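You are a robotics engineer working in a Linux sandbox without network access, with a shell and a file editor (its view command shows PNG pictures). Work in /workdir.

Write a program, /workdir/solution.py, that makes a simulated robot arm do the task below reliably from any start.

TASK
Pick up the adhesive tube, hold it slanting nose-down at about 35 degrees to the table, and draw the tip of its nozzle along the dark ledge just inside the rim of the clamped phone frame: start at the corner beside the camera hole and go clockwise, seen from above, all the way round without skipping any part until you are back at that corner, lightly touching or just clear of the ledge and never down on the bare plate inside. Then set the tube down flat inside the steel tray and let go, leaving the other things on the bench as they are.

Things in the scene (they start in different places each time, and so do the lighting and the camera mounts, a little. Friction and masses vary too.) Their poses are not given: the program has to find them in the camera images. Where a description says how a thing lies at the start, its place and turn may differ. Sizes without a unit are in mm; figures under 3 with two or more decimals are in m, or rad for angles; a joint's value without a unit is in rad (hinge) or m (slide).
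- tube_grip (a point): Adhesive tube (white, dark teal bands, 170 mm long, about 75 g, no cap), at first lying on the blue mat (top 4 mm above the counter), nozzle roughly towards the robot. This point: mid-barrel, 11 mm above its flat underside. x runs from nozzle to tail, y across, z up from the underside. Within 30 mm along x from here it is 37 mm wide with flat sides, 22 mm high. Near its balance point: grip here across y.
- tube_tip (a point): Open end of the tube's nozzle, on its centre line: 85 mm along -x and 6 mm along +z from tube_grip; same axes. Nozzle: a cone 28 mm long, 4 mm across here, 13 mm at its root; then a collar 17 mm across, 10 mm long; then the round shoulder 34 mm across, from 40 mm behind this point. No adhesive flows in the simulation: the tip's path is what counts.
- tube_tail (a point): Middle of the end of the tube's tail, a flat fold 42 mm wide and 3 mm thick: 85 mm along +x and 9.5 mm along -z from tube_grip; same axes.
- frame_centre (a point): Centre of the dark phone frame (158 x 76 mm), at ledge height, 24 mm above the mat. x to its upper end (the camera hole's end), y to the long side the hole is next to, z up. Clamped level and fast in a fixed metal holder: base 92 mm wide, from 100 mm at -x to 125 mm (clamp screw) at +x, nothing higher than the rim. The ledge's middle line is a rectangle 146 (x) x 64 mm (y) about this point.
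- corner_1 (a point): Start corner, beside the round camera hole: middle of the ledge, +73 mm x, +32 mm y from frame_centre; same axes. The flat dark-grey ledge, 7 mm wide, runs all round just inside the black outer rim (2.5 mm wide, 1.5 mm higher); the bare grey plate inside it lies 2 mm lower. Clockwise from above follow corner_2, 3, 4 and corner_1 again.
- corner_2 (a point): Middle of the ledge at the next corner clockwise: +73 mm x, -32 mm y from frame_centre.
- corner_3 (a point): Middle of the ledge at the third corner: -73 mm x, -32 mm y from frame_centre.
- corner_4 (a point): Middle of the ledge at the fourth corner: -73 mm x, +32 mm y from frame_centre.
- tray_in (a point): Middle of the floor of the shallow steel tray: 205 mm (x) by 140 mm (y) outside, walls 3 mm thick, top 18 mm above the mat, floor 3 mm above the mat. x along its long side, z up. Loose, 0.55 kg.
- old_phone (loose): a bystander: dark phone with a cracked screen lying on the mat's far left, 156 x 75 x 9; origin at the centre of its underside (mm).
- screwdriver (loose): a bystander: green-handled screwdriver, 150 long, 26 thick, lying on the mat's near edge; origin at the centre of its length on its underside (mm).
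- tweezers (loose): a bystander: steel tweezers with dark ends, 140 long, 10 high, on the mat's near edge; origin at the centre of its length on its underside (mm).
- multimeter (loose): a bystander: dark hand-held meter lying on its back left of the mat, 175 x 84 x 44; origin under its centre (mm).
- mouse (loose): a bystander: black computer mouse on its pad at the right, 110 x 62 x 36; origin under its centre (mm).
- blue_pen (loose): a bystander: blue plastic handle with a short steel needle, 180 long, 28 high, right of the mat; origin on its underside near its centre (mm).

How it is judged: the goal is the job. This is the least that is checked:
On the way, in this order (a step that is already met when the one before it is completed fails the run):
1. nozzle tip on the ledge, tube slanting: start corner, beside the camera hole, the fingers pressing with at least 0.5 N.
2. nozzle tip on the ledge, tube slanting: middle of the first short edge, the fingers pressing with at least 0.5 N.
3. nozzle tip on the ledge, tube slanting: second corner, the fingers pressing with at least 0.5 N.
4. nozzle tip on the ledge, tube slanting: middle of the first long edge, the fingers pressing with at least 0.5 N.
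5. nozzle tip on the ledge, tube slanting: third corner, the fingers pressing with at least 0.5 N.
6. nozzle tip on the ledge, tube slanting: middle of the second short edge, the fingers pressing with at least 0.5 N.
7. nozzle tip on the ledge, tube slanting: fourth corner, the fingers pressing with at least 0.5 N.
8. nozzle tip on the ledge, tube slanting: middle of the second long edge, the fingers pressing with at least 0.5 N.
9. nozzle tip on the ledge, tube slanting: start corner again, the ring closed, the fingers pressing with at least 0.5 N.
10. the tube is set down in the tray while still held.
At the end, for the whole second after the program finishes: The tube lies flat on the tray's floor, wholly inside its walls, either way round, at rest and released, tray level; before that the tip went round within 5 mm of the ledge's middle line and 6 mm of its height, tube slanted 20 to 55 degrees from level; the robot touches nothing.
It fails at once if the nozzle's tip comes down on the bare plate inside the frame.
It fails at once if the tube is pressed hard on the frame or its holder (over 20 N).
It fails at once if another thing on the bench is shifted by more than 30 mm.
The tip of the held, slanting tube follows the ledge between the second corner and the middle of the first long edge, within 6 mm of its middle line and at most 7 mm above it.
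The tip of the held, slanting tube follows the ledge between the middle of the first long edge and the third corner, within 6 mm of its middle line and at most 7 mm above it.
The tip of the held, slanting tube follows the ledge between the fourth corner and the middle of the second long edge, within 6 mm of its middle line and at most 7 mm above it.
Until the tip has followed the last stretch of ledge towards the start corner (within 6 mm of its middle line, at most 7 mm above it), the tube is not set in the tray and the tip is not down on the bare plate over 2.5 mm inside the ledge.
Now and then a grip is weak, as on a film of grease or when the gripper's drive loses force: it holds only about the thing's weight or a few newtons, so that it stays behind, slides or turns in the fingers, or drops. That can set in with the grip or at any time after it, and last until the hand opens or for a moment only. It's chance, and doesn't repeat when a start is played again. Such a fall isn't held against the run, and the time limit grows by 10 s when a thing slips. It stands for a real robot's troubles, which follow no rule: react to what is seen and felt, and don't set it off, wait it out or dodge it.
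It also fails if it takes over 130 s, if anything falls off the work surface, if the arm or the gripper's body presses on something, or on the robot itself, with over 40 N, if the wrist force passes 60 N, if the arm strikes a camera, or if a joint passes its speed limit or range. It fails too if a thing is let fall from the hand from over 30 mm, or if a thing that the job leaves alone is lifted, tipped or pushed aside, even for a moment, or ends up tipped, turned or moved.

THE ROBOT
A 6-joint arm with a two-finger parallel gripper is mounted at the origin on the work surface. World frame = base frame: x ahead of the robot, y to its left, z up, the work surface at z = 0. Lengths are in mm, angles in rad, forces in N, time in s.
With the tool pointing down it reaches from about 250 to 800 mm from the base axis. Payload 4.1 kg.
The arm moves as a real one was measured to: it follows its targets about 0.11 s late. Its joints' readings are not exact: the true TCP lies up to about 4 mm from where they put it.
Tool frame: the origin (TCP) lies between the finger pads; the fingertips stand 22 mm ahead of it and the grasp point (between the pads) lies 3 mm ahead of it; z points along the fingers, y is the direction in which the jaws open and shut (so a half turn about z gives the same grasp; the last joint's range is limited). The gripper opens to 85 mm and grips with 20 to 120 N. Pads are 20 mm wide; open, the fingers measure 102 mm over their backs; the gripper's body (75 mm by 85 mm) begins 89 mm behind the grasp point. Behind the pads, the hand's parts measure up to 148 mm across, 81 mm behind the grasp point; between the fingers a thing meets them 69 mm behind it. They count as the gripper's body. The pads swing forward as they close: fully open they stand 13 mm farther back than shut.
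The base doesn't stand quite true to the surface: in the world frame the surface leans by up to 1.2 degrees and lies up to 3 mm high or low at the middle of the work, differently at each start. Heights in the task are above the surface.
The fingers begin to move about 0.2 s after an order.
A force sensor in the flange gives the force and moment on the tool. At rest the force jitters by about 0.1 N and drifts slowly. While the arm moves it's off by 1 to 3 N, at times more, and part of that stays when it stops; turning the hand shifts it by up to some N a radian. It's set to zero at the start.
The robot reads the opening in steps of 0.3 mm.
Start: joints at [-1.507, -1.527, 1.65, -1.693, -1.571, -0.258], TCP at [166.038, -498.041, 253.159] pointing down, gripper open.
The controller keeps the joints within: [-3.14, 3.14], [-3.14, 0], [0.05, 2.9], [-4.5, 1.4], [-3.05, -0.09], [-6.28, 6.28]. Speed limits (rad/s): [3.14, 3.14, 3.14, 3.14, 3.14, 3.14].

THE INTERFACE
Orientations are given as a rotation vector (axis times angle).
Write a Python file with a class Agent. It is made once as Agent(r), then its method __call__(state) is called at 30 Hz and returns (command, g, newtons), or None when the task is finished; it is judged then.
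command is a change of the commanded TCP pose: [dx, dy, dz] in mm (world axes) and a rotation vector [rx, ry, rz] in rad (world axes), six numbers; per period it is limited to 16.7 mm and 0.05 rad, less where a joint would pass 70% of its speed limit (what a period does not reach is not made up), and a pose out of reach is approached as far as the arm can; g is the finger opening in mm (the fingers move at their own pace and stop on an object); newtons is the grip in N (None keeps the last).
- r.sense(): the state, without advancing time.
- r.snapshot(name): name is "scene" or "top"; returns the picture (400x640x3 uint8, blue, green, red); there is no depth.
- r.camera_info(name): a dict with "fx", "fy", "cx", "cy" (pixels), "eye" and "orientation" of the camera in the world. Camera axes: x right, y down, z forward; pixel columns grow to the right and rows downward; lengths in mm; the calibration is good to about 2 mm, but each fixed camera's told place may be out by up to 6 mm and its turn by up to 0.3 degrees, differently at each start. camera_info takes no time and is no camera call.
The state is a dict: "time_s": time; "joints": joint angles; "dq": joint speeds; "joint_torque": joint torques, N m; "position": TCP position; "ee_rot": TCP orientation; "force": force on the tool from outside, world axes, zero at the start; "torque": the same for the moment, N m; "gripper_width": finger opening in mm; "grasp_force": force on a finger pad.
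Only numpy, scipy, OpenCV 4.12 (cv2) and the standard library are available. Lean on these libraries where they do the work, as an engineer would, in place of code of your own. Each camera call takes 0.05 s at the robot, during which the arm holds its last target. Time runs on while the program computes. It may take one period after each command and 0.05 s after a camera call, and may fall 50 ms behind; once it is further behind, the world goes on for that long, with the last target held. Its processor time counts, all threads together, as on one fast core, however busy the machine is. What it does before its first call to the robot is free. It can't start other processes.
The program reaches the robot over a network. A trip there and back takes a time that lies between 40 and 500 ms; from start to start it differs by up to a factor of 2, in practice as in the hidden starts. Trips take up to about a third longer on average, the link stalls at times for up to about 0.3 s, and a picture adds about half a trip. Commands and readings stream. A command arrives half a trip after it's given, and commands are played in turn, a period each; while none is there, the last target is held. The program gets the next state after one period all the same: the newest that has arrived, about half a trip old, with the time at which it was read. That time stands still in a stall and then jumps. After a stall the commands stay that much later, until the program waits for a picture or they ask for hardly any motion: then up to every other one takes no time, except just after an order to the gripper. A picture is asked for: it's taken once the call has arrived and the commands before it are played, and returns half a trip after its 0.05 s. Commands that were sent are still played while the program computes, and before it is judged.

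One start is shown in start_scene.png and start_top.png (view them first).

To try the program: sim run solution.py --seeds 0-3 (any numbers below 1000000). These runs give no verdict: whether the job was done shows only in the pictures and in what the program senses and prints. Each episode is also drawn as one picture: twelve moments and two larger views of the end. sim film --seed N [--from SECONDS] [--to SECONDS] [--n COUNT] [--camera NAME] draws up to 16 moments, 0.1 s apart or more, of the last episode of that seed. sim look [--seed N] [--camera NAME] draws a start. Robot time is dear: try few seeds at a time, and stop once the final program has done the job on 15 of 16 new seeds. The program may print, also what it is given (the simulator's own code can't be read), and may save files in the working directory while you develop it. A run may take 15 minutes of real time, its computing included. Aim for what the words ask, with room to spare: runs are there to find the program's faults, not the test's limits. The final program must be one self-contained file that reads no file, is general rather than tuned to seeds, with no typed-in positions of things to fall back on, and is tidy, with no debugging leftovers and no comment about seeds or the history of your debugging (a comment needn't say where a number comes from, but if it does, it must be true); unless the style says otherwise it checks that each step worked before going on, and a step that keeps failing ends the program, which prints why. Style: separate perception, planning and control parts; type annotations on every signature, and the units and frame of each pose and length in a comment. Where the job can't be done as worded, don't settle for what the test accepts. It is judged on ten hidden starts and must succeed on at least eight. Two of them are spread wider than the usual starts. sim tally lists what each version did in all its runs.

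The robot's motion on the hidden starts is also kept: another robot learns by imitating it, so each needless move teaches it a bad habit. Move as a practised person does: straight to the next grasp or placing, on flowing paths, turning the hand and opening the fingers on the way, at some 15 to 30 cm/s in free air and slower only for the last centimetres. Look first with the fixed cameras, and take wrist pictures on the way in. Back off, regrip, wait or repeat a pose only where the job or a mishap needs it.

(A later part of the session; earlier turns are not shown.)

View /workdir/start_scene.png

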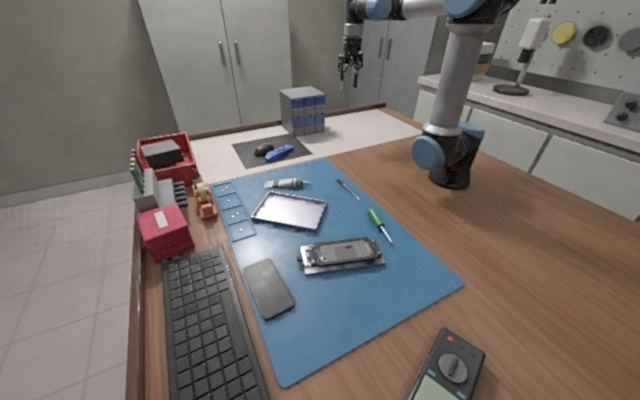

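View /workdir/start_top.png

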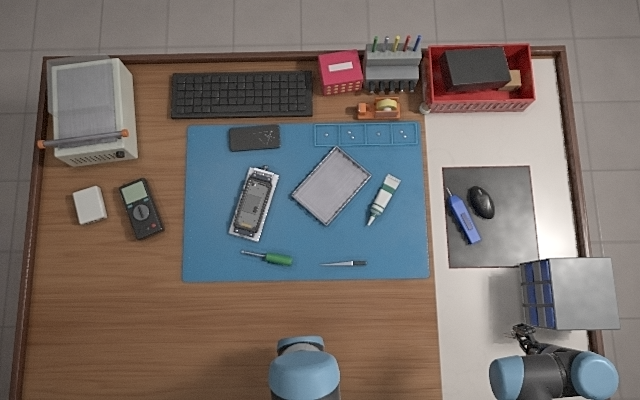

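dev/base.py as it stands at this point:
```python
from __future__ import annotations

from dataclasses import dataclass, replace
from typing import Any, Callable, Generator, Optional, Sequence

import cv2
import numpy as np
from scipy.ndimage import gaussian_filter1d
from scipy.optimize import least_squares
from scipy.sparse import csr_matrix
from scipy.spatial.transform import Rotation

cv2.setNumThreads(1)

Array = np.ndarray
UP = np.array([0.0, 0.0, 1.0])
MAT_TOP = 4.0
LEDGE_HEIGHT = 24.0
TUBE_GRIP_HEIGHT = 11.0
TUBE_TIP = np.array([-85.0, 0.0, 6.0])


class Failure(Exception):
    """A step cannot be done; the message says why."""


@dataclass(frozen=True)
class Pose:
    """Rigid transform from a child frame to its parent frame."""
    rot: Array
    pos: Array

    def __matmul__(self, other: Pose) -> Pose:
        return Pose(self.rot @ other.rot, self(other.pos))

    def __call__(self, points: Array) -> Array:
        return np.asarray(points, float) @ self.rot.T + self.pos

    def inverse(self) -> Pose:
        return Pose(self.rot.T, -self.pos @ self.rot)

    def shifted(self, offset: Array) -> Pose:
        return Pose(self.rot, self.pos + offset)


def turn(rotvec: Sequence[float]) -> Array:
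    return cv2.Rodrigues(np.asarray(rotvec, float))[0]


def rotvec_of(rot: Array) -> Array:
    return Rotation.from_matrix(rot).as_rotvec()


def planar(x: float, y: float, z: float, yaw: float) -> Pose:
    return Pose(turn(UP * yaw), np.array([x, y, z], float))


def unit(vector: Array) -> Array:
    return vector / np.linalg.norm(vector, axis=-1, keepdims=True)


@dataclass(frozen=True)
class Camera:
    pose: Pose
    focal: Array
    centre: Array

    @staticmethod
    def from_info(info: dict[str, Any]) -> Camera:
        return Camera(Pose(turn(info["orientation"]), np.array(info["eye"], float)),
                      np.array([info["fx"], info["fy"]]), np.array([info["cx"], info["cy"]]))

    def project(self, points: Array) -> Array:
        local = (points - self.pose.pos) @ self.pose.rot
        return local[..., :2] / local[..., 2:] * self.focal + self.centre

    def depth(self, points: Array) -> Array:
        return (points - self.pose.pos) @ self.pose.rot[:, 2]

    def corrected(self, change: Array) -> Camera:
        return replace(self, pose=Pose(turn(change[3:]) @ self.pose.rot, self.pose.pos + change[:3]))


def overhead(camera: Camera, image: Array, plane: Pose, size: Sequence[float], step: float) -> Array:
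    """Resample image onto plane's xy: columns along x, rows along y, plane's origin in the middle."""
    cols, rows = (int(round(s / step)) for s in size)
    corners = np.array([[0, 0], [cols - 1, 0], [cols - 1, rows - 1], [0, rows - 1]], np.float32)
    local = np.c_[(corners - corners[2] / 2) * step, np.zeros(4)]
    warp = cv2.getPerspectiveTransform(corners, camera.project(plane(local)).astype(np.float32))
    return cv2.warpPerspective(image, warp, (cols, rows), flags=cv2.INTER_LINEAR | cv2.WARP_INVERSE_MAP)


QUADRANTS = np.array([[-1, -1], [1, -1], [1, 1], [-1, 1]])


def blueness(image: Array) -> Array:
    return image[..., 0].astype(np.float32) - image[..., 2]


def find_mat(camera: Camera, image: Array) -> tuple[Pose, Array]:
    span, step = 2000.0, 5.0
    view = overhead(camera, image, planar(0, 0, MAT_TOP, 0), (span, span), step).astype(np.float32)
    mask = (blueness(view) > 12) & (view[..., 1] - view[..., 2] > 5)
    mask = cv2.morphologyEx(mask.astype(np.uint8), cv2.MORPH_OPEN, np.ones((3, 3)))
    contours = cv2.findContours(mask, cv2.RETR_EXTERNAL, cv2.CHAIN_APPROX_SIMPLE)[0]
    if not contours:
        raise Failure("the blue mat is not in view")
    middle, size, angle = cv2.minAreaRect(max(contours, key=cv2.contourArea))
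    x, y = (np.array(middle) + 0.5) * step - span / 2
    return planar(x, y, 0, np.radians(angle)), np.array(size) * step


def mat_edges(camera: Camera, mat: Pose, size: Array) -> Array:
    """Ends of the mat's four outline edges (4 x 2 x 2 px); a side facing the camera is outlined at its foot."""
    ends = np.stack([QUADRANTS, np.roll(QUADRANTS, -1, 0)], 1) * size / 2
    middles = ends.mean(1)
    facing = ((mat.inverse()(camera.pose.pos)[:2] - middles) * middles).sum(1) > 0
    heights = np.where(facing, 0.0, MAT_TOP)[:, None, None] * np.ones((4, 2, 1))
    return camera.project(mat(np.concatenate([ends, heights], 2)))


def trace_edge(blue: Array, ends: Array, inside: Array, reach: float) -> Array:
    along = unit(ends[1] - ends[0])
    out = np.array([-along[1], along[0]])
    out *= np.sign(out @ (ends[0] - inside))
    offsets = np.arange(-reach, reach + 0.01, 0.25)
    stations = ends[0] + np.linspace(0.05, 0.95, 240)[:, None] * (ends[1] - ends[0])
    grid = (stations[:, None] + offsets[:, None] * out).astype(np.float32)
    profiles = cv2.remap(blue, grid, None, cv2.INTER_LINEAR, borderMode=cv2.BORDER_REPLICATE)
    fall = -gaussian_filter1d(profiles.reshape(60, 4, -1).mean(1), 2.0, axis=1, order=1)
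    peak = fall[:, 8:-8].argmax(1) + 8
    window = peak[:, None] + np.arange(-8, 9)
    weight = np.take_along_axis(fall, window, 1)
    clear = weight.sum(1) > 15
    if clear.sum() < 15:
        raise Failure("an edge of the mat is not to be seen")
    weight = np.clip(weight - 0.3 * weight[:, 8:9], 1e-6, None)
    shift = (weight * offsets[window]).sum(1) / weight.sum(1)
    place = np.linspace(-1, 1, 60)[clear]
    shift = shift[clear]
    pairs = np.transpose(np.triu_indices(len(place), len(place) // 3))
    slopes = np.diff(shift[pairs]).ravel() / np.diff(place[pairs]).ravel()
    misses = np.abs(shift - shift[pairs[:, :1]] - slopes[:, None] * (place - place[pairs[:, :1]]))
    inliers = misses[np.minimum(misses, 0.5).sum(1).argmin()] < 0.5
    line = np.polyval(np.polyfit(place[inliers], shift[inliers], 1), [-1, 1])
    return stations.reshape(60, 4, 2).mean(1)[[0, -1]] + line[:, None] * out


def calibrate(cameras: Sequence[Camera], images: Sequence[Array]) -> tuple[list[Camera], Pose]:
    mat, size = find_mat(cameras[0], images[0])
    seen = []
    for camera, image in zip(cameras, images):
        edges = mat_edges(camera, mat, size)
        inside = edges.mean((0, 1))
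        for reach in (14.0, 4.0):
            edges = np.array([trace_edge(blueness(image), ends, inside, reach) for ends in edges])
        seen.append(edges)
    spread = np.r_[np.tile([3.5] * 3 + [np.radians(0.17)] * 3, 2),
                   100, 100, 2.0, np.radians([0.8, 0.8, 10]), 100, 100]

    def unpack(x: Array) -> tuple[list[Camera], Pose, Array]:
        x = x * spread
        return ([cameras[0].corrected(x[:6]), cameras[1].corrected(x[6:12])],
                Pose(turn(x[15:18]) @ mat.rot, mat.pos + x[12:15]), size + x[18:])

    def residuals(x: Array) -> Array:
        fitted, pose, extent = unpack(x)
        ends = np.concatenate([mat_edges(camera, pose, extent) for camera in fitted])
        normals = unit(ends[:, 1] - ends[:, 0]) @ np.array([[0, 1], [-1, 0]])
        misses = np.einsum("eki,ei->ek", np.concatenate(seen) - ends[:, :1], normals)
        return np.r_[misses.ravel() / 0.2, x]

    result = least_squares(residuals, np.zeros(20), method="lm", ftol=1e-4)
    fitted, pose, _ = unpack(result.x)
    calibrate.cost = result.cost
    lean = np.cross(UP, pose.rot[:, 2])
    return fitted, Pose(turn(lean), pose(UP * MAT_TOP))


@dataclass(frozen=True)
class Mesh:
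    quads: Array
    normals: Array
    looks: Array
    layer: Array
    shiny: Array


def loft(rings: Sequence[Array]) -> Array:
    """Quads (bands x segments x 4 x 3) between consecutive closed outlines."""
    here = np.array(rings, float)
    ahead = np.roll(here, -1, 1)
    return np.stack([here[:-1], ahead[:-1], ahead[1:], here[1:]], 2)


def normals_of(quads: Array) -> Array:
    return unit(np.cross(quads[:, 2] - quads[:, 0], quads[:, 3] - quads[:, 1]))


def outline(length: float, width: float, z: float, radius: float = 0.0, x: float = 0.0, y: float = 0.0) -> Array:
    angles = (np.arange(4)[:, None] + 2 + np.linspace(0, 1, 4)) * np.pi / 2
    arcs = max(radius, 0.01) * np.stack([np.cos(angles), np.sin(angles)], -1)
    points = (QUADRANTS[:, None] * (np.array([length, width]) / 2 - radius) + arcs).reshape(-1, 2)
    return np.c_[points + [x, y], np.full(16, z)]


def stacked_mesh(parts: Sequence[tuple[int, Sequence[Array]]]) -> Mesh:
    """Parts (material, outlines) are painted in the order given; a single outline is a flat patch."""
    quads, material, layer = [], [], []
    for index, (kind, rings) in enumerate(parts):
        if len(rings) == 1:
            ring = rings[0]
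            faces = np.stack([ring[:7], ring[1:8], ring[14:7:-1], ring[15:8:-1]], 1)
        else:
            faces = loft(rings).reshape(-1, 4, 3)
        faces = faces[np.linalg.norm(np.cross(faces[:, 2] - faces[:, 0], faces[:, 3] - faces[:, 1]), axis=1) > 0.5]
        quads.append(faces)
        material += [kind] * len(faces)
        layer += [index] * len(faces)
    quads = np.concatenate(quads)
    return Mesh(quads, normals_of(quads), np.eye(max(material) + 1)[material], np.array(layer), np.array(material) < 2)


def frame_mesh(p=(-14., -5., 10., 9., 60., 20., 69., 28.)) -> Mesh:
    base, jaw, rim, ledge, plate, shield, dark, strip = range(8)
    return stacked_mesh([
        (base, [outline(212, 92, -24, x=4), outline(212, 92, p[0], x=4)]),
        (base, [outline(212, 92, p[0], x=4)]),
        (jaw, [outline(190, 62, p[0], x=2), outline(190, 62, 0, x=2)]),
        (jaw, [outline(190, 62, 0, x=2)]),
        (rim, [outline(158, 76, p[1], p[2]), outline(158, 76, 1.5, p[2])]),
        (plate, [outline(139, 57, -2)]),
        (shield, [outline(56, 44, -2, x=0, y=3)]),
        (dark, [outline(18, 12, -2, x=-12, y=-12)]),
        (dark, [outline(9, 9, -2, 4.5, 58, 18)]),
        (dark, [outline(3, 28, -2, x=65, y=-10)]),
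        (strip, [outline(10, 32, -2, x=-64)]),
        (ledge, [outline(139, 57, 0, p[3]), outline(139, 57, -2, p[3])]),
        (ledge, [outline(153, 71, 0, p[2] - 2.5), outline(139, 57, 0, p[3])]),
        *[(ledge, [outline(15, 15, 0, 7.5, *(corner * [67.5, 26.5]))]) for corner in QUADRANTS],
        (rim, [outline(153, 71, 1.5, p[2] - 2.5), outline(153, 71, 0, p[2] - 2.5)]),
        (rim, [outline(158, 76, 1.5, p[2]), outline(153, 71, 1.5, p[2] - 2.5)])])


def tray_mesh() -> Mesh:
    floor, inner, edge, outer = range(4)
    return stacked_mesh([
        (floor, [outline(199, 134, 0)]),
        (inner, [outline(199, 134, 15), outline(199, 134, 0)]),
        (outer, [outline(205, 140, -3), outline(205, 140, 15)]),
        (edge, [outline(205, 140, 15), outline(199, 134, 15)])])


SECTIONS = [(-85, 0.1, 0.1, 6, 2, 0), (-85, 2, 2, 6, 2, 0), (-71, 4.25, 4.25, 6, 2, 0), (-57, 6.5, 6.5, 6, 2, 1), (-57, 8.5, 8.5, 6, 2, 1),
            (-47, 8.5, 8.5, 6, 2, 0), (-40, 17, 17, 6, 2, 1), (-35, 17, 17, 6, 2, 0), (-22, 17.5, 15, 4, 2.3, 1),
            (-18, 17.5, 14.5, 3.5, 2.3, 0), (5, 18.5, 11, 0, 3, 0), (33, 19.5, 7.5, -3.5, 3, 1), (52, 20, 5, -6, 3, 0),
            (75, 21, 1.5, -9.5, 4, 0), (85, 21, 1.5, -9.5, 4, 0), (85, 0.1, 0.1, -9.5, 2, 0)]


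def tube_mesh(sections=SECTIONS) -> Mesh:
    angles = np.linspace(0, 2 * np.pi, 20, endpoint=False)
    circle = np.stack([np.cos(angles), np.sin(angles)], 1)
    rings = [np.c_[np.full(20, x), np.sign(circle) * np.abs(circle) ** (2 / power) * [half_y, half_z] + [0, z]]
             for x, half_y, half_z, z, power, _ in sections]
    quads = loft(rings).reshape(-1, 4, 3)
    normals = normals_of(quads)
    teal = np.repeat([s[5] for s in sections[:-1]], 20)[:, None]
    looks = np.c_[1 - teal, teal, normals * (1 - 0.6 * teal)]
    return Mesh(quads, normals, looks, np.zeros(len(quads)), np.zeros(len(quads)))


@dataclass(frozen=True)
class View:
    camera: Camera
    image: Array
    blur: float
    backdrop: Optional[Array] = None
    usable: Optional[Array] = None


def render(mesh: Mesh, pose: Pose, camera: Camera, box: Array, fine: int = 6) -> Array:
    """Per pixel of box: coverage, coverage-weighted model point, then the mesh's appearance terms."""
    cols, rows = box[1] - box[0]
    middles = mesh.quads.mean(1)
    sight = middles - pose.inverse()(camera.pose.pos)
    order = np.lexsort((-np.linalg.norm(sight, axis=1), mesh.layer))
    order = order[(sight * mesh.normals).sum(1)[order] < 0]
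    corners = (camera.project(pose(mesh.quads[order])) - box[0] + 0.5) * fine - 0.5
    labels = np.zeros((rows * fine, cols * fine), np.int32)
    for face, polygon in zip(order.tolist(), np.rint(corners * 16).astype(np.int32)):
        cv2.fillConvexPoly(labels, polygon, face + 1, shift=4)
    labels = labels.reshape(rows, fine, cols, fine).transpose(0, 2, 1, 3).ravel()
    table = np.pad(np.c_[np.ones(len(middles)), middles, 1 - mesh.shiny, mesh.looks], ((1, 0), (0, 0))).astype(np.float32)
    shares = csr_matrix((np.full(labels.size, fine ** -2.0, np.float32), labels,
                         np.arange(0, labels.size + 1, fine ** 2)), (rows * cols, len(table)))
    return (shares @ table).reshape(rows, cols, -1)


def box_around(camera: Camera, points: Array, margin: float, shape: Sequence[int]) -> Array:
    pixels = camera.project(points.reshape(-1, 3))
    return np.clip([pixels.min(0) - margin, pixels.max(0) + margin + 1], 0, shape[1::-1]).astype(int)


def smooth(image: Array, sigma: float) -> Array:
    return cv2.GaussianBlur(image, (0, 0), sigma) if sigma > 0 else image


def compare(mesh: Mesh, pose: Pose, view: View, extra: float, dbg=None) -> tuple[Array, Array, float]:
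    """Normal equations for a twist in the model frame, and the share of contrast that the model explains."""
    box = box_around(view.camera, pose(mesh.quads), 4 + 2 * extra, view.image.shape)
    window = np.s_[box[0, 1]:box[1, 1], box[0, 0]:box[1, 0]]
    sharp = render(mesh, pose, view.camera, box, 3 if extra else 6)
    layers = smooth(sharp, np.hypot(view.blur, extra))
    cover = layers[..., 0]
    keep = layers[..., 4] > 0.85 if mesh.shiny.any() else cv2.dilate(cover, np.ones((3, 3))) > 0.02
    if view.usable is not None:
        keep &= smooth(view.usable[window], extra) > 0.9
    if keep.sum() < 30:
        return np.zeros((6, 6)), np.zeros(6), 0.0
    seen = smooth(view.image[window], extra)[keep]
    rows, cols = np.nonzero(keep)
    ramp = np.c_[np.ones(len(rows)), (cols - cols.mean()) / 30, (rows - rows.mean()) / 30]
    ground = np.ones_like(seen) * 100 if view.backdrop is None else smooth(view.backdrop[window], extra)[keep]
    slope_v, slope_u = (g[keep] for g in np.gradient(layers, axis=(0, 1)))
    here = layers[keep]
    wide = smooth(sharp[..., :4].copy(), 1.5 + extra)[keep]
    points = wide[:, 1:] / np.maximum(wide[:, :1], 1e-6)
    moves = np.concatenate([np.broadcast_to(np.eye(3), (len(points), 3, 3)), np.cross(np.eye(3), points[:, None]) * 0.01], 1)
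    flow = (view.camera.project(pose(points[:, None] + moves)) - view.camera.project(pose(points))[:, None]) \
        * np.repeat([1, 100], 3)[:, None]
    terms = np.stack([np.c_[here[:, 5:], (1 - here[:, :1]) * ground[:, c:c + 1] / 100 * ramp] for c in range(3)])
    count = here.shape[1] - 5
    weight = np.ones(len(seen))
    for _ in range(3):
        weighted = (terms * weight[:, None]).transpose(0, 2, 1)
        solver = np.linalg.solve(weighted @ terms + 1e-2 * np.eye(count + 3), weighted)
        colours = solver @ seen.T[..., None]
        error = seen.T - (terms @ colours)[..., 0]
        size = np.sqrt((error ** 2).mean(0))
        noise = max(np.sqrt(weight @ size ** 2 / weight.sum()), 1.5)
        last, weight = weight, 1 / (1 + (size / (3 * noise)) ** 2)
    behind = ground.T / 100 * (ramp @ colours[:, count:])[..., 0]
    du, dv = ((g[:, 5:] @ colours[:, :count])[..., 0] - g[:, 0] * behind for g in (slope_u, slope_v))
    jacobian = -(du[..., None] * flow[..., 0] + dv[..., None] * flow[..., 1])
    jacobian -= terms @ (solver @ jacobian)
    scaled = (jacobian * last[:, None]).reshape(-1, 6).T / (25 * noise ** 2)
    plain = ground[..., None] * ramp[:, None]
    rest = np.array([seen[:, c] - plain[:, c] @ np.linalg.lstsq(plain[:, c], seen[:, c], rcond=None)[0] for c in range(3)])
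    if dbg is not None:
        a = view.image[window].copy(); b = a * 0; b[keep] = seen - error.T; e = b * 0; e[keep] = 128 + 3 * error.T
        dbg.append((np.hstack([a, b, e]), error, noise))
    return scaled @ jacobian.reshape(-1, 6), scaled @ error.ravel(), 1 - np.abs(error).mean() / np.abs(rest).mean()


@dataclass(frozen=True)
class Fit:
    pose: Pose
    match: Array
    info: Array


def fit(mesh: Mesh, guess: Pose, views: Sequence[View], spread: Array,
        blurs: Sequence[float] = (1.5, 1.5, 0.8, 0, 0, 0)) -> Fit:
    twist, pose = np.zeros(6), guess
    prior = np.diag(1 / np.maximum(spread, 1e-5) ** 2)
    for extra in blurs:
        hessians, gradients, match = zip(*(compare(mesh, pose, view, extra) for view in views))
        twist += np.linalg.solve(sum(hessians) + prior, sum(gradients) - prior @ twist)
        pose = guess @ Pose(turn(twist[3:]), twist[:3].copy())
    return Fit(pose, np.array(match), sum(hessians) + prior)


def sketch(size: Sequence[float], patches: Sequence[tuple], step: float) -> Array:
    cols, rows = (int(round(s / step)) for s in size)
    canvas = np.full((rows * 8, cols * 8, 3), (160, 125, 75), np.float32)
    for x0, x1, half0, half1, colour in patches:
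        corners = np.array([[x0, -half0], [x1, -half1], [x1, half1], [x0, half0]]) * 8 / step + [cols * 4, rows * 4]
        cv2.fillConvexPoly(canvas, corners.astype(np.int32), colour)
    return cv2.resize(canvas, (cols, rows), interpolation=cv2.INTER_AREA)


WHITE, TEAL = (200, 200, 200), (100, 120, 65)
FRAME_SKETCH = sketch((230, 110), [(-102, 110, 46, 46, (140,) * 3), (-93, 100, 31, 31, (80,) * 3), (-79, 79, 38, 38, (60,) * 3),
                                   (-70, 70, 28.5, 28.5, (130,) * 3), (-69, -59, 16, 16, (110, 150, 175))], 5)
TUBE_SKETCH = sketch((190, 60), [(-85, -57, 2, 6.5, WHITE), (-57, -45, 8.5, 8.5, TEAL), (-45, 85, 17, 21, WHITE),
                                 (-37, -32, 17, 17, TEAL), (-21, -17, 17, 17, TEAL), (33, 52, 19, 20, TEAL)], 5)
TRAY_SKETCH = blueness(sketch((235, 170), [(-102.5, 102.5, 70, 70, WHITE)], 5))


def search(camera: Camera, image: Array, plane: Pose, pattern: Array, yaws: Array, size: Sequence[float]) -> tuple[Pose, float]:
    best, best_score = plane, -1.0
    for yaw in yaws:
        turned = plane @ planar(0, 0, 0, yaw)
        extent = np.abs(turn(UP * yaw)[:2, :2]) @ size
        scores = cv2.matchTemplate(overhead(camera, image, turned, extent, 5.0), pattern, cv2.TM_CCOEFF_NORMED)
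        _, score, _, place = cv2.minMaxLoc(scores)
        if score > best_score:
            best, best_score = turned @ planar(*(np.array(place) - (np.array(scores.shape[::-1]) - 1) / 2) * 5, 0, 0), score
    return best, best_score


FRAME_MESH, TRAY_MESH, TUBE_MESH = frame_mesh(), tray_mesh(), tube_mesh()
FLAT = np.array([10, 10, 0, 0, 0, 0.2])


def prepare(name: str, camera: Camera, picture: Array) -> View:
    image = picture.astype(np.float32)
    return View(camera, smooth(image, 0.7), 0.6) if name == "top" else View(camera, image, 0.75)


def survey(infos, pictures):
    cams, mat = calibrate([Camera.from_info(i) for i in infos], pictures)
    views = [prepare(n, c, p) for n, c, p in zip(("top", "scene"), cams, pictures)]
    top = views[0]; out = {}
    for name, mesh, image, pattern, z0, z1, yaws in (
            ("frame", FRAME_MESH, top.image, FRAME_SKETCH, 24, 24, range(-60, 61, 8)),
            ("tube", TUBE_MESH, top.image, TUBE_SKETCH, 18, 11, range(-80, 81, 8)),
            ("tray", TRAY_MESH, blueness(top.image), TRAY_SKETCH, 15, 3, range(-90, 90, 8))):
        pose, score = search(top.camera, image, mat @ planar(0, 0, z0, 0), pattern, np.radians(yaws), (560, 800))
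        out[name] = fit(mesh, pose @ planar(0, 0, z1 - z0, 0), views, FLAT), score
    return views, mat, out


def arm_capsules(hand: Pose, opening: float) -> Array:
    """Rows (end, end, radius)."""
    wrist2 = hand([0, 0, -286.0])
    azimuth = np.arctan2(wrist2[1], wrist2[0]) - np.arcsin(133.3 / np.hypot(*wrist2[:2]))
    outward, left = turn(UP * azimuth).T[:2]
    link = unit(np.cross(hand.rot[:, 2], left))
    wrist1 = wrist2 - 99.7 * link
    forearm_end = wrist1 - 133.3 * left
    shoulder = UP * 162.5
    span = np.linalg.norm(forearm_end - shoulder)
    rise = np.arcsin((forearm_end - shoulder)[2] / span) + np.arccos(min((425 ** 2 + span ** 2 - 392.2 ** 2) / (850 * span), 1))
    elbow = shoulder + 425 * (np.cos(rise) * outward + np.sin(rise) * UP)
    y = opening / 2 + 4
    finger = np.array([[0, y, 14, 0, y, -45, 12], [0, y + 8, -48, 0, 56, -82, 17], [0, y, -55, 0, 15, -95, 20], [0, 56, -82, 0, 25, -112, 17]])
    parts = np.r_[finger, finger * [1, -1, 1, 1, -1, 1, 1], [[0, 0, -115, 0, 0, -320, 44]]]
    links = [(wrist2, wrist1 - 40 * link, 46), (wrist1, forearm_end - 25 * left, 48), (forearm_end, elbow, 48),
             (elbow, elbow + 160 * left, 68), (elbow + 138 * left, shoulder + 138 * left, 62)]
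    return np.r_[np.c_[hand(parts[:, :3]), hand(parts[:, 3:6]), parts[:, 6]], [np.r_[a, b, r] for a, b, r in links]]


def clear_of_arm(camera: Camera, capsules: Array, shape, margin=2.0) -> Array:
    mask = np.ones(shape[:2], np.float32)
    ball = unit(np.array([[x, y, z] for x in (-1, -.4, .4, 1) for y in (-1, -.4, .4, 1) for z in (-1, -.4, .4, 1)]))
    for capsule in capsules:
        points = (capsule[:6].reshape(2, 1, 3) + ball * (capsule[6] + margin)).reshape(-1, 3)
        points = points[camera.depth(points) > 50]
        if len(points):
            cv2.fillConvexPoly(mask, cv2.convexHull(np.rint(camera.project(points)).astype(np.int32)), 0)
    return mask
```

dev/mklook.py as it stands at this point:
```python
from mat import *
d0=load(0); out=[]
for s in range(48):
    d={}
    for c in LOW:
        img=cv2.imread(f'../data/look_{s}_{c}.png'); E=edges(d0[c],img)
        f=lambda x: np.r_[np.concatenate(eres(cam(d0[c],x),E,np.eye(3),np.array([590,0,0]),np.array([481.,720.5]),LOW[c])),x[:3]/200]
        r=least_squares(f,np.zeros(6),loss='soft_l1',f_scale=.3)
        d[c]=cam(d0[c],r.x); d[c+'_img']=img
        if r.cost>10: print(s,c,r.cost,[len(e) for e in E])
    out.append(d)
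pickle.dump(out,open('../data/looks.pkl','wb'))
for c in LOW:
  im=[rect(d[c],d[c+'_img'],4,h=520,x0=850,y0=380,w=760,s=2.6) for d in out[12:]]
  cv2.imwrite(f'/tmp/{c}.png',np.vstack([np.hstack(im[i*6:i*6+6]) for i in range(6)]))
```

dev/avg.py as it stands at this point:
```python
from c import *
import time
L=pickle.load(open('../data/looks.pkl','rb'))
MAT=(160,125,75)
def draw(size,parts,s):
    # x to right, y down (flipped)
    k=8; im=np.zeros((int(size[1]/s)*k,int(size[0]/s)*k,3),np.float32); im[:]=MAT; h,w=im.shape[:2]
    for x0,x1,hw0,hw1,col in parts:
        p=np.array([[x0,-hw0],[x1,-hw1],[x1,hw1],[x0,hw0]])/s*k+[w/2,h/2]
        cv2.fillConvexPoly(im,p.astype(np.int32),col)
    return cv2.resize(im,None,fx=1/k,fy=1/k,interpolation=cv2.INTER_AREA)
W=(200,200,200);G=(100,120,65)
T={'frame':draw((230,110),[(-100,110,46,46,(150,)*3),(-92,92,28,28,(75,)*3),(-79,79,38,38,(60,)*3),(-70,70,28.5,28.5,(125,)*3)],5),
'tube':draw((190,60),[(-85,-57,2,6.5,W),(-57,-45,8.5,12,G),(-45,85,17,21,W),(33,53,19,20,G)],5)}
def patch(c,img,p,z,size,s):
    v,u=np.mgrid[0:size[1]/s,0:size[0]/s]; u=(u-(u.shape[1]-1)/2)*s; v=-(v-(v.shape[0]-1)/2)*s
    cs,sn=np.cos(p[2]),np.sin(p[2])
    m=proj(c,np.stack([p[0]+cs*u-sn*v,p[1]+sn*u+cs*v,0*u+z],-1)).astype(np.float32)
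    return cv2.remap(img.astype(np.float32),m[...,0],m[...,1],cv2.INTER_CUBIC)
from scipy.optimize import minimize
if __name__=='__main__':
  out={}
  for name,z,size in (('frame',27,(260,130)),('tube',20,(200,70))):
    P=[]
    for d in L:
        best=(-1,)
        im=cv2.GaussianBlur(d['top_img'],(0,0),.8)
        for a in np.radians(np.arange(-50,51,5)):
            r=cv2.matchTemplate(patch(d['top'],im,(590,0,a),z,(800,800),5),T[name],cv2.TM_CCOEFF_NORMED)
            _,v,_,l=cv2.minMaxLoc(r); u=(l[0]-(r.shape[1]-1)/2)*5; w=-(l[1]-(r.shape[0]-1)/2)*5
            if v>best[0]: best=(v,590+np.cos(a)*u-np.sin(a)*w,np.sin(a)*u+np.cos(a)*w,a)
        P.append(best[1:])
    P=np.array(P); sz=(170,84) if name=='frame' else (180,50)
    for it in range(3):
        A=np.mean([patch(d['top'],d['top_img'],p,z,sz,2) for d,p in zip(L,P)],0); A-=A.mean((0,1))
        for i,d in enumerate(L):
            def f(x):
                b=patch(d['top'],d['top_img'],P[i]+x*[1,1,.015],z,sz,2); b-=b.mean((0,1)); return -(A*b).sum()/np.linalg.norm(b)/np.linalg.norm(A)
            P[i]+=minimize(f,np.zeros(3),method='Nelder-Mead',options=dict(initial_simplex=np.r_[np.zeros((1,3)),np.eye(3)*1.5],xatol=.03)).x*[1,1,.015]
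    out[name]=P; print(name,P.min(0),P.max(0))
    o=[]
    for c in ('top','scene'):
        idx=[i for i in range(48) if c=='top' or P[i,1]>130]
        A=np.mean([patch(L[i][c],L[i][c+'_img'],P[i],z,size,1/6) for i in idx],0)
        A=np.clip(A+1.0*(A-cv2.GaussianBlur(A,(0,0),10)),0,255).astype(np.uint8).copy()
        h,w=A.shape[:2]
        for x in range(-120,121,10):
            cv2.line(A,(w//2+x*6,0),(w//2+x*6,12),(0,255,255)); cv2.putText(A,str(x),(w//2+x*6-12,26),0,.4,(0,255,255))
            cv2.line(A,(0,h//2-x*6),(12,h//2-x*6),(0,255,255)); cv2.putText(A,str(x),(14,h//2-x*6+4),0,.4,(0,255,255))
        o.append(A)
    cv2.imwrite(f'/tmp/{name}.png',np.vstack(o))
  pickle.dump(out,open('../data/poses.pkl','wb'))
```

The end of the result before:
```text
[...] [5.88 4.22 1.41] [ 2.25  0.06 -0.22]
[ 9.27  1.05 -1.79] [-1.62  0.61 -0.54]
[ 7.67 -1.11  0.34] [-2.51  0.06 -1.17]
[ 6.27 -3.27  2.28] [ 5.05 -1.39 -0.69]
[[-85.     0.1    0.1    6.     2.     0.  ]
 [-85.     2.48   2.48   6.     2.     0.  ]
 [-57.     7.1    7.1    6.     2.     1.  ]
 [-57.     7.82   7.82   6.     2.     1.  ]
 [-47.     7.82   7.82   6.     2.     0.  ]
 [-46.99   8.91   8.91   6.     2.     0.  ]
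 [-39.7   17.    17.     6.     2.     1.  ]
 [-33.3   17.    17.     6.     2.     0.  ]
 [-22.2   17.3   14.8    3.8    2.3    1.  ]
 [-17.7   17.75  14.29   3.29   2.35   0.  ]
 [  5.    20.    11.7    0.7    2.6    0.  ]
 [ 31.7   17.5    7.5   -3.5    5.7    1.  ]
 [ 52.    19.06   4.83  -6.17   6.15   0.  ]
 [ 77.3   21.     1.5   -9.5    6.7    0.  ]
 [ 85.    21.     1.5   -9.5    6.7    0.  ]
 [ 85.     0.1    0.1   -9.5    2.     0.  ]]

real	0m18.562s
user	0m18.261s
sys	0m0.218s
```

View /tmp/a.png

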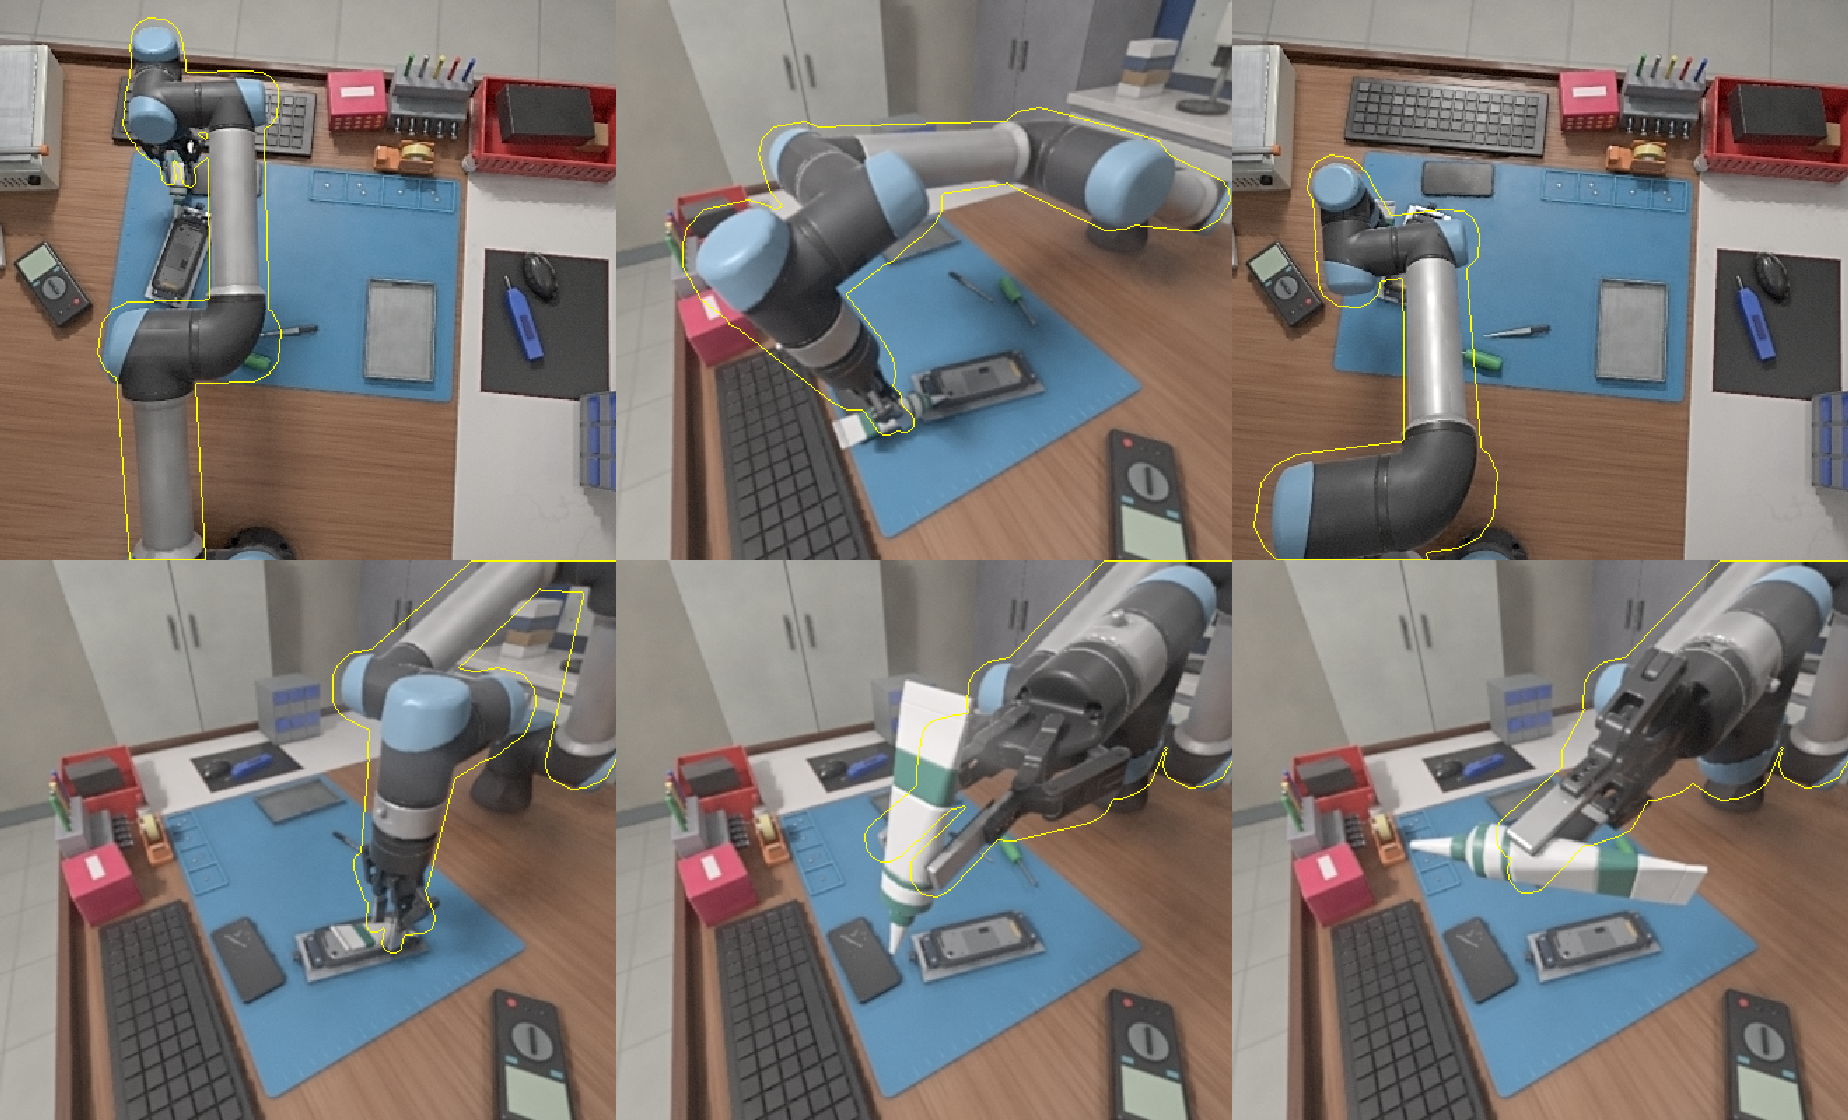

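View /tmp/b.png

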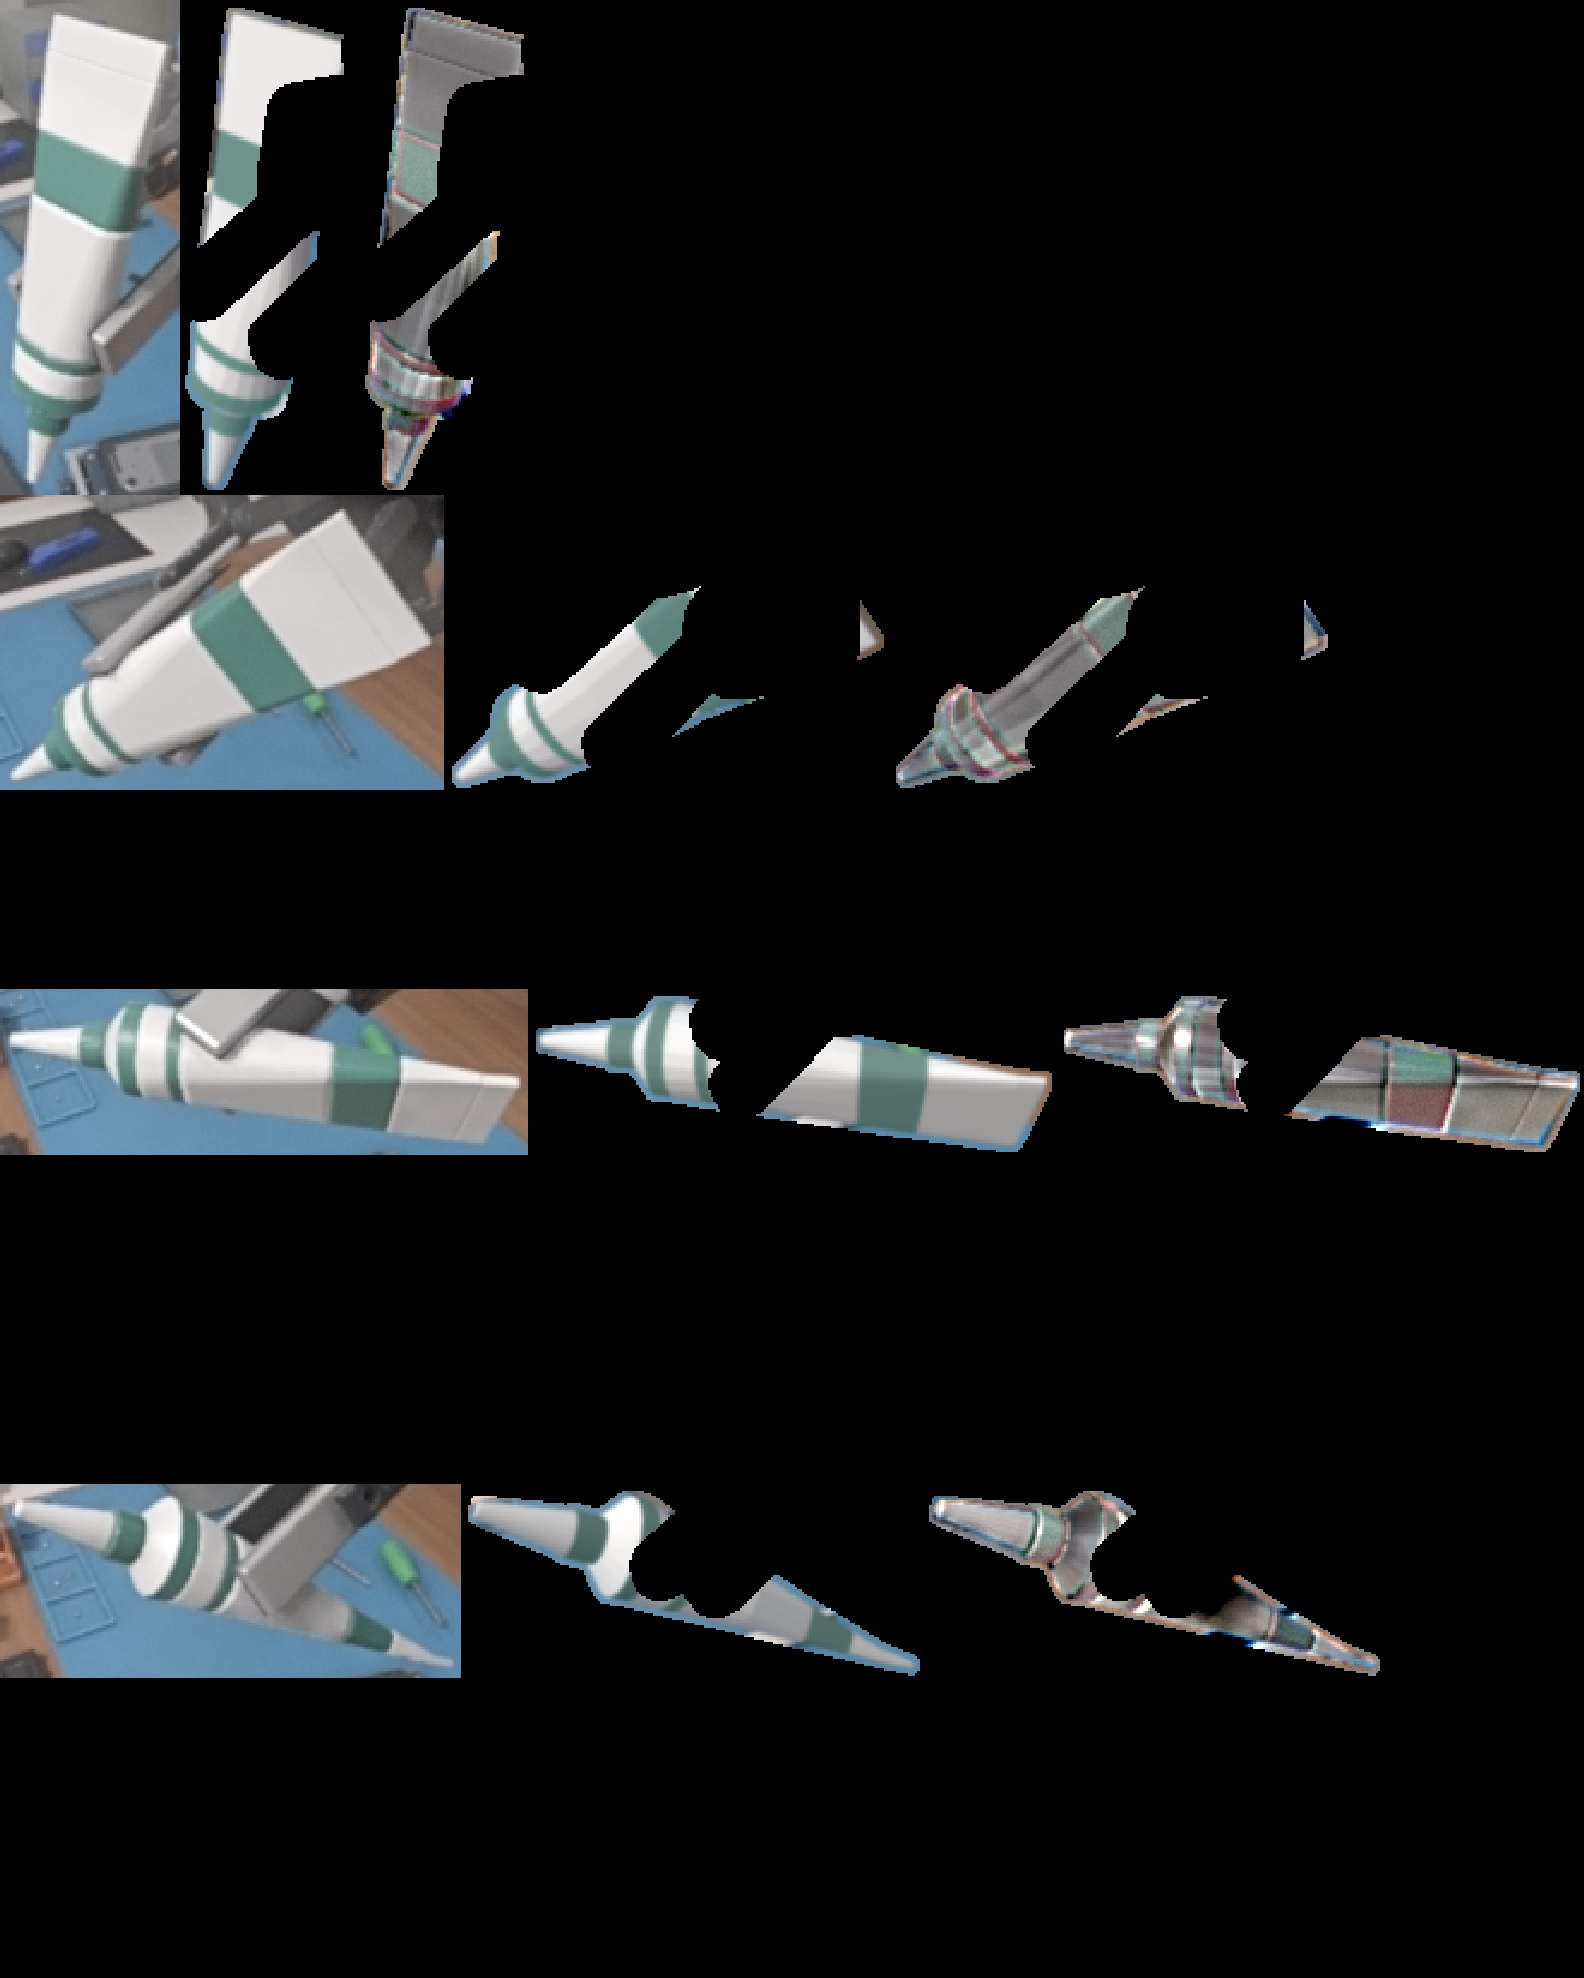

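```bash
cd /workdir/dev; python3 - <<'E'
s=open('base.py').read()
a=s.index('SECTIONS = [');b=s.index('def tube_mesh')
s=s[:a]+'''SECTIONS = [(-85, 0.1, 0.1, 6, 2, 0), (-85, 2.2, 2.2, 6, 2, 0), (-71, 4.5, 4.5, 6, 2, 0), (-57, 6.8, 6.8, 6, 2, 1), (-57, 8.3, 8.3, 6, 2, 1),
            (-47, 8.3, 8.3, 6, 2, 0), (-39.7, 17, 17, 6, 2, 1), (-33.5, 17, 17, 6, 2, 0), (-22.2, 17.4, 14.8, 3.8, 2.3, 1),
            (-17.8, 17.6, 14.3, 3.3, 2.35, 0), (5, 18.5, 11.3, 0.3, 3, 0), (32, 19, 7.5, -3.5, 4.5, 1), (52, 19.8, 4.9, -6.1, 5.5, 0),
            (77, 21, 1.5, -9.5, 6, 0), (85, 21, 1.5, -9.5, 6, 0), (85, 0.1, 0.1, -9.5, 2, 0)]


'''+s[b:]
a=s.index('def frame_mesh');b=s.index('def tray_mesh')
s=s[:a]+'''FP = dict(zb=-14., zr=-5., r=10., dr=7.5, dx=67.5, dy=26.5, sl=56., sw=44., sx=0., sy=3., cl=18., cw=12., cx=-12., cy=-12., hd=9., hx=58., hy=18.,
          tl=3., tw=28., tx=65., ty=-10., ol=10., ow=32., ox=-64., pl=139., pw=57., zp=-2.)
def frame_mesh(p=FP) -> Mesh:
    from types import SimpleNamespace
    p = SimpleNamespace(**p)
    base, jaw, rim, ledge, plate, shield, dark, strip = range(8)
    return stacked_mesh([
        (base, [outline(212, 92, p.zb, x=4)]),
        (jaw, [outline(190, 62, p.zb, x=2), outline(190, 62, 0, x=2)]),
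        (jaw, [outline(190, 62, 0, x=2)]),
        (rim, [outline(158, 76, p.zr, p.r), outline(158, 76, 1.5, p.r)]),
        (plate, [outline(145, 63, p.zp)]),
        (shield, [outline(p.sl, p.sw, p.zp, x=p.sx, y=p.sy)]),
        (dark, [outline(p.cl, p.cw, p.zp, x=p.cx, y=p.cy)]),
        (dark, [outline(p.hd, p.hd, p.zp, p.hd / 2, p.hx, p.hy)]),
        (dark, [outline(p.tl, p.tw, p.zp, x=p.tx, y=p.ty)]),
        (strip, [outline(p.ol, p.ow, p.zp, x=p.ox)]),
        (ledge, [outline(p.pl, p.pw, 0), outline(p.pl, p.pw, p.zp)]),
        (ledge, [outline(153, 71, 0, p.r - 2.5), outline(p.pl, p.pw, 0)]),
        *[(ledge, [outline(2 * p.dr, 2 * p.dr, 0, p.dr, *(corner * [p.dx, p.dy]))]) for corner in QUADRANTS],
        (rim, [outline(153, 71, 1.5, p.r - 2.5), outline(153, 71, 0, p.r - 2.5)]),
        (rim, [outline(158, 76, 1.5, p.r), outline(153, 71, 1.5, p.r - 2.5)])])


'''+s[b:]
open('base.py','w').write(s)
E
cat > optf.py <<'E'
from base import *
import pickle
from multiprocessing import Pool
np.set_printoptions(suppress=True,precision=2,linewidth=170)
L=pickle.load(open('../data/looks.pkl','rb')); PP=pickle.load(open('../data/poses.pkl','rb'))
def mk(i,c,gam=1,pre=.7,bl=None):
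    im=(255*(L[i][c+'_img']/255.)**gam).astype(np.float32)
    return View(Camera.from_info(L[i][c]),smooth(im,pre if c=='top' else 0),bl or (.6 if c=='top' else .75))
def one(a):
    name,i,c,mesh,pose,kw,refit=a; v=mk(i,c,**kw)
    if refit: pose=fit(mesh,pose,[v],FLAT,refit).pose
    g=[]; m=compare(mesh,pose,v,0,g)[2]
    return pose,np.log(g[0][2]),m
if __name__=='__main__':
  pool=Pool(4); K=[(i,c) for i in range(48) for c in ('top','scene')]
  def run(name,mesh,T,kw={},refit=None,K=K): 
    return zip(*pool.map(one,[(name,i,c,mesh,t,kw,refit) for (i,c),t in zip(K,T)]))
  def stats(T,name):
    e=np.array([np.r_[b.pos[:2]-a.pos[:2],np.degrees(rotvec_of(b.rot@a.rot.T)[2])] for a,b in zip(T[::2],T[1::2])])
    print(name,'scene-top mean',e.mean(0),'sd',e.std(0),'max',abs(e).max(0)); return e
  TT={}
  for name,mesh,z in (('tube',TUBE_MESH,15),('frame',FRAME_MESH,28)):
    T=[planar(*PP[name][i][:2],z,PP[name][i][2]) for i,c in K]
    T,_,_=run(name,mesh,T,refit=(1.5,1.5,.8,0,0,0)); stats(T,name); TT[name]=T
    for gam in (1,1.5,2.2):
      for bl in (.5,.6,.7,.8,.9):
        _,c,m=run(name,mesh,T,dict(gam=gam,bl=bl)); print(gam,bl,np.reshape(m,(-1,2)).mean(0).round(3)*100,end=' | ')
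      print()
  p=dict(FP); T=TT['frame']
  for step in (1,.5,.3):
    cost=lambda p: np.mean(list(run('frame',frame_mesh(p),T))[1]); c=cost(p)
    for n in p:
        if n in('zb','zp'): continue
        for sg in (1,-1):
            mv=False
            for _ in range(4):
                q=dict(p); q[n]+=sg*step; cq=cost(q)
                if cq<c-2e-4: p,c,mv=q,cq,True
                else: break
            if mv: break
    T,_,_=run('frame',frame_mesh(p),T,refit=(0,0,0)); print(c,{k:round(v,1) for k,v in p.items()}); e=stats(T,'frame')
  y=PP['frame'][:,1]
  for lo,hi in ((-400,-100),(-100,130),(130,400)):
    k=(y>lo)&(y<hi); print(lo,hi,k.sum(),e[k].mean(0),e[k].std(0))
E
time OPENBLAS_NUM_THREADS=1 python3 optf.py
```

```text
tube scene-top mean [ 1.69 -0.79 -0.33] sd [0.74 1.46 0.7 ] max [3.48 3.95 2.63]
1 0.5 [77.8 75.4] | 1 0.6 [78.4 76.3] | 1 0.7 [78.  76.4] | 1 0.8 [77. 76.] | 1 0.9 [75.4 75. ] | 
1.5 0.5 [78.8 77.1] | 1.5 0.6 [79.6 78.2] | 1.5 0.7 [79.3 78.4] | 1.5 0.8 [78.3 77.9] | 1.5 0.9 [76.8 76.9] | 
2.2 0.5 [79.3 78.3] | 2.2 0.6 [80.1 79.5] | 2.2 0.7 [79.9 79.6] | 2.2 0.8 [79. 79.] | 2.2 0.9 [77.6 78. ] | 
frame scene-top mean [1.81 0.39 0.05] sd [0.75 0.85 0.96] max [3.34 3.46 4.64]
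1 0.5 [81.1 76. ] | 1 0.6 [82.6 76.5] | 1 0.7 [82.7 76.1] | 1 0.8 [82.1 75.3] | 1 0.9 [81.2 74.4] | 
1.5 0.5 [80.6 76.4] | 1.5 0.6 [82.1 76.9] | 1.5 0.7 [82.2 76.5] | 1.5 0.8 [81.6 75.7] | 1.5 0.9 [80.7 74.6] | 
2.2 0.5 [79.6 76.7] | 2.2 0.6 [81.  77.2] | 2.2 0.7 [81.1 76.8] | 2.2 0.8 [80.5 75.9] | 2.2 0.9 [79.5 74.7] | 
1.5567696892357512 {'zb': -14.0, 'zr': -1.0, 'r': 14.0, 'dr': 6.5, 'dx': 67.5, 'dy': 26.5, 'sl': 55.0, 'sw': 43.0, 'sx': 0.0, 'sy': 3.0, 'cl': 17.0, 'cw': 11.0, 'cx': -12.0, 'cy': -12.0, 'hd': 8.0, 'hx': 58.0, 'hy': 17.0, 'tl': 3.0, 'tw': 26.0, 'tx': 65.0, 'ty': -10.0, 'ol': 10.0, 'ow': 30.0, 'ox': -65.0, 'pl': 139.0, 'pw': 58.0, 'zp': -2.0}
frame scene-top mean [ 1.78  0.2  -0.28] sd [0.71 0.68 1.19] max [3.51 1.96 5.55]
1.5435929966656612 {'zb': -14.0, 'zr': 1.0, 'r': 14.0, 'dr': 6.5, 'dx': 67.5, 'dy': 26.5, 'sl': 55.0, 'sw': 43.5, 'sx': 0.0, 'sy': 3.0, 'cl': 17.0, 'cw': 10.5, 'cx': -12.5, 'cy': -12.5, 'hd': 7.5, 'hx': 58.0, 'hy': 17.0, 'tl': 3.0, 'tw': 26.0, 'tx': 65.0, 'ty': -10.0, 'ol': 10.0, 'ow': 30.0, 'ox': -65.0, 'pl': 139.5, 'pw': 58.0, 'zp': -2.0}
frame scene-top mean [1.75 0.23 0.22] sd [0.75 0.75 1.38] max [3.78 2.58 4.68]
1.5420394699348856 {'zb': -14.0, 'zr': 1.6, 'r': 14.3, 'dr': 6.5, 'dx': 67.5, 'dy': 26.5, 'sl': 54.7, 'sw': 43.5, 'sx': -0.3, 'sy': 3.0, 'cl': 17.0, 'cw': 10.5, 'cx': -12.5, 'cy': -12.5, 'hd': 7.5, 'hx': 57.7, 'hy': 17.0, 'tl': 3.0, 'tw': 26.0, 'tx': 65.0, 'ty': -10.0, 'ol': 10.0, 'ow': 30.0, 'ox': -65.0, 'pl': 139.2, 'pw': 57.7, 'zp': -2.0}
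frame scene-top mean [ 1.75  0.19 -0.37] sd [0.75 0.81 1.3 ] max [3.68 2.66 5.75]
-400 -100 12 [ 1.91 -0.15 -0.74] [0.68 1.09 2.15]
-100 130 18 [ 1.75  0.43 -0.1 ] [0.63 0.73 0.9 ]
130 400 18 [ 1.65  0.18 -0.41] [0.87 0.54 0.65]

real	1m6.598s
user	3m14.864s
sys	0m37.605s
```

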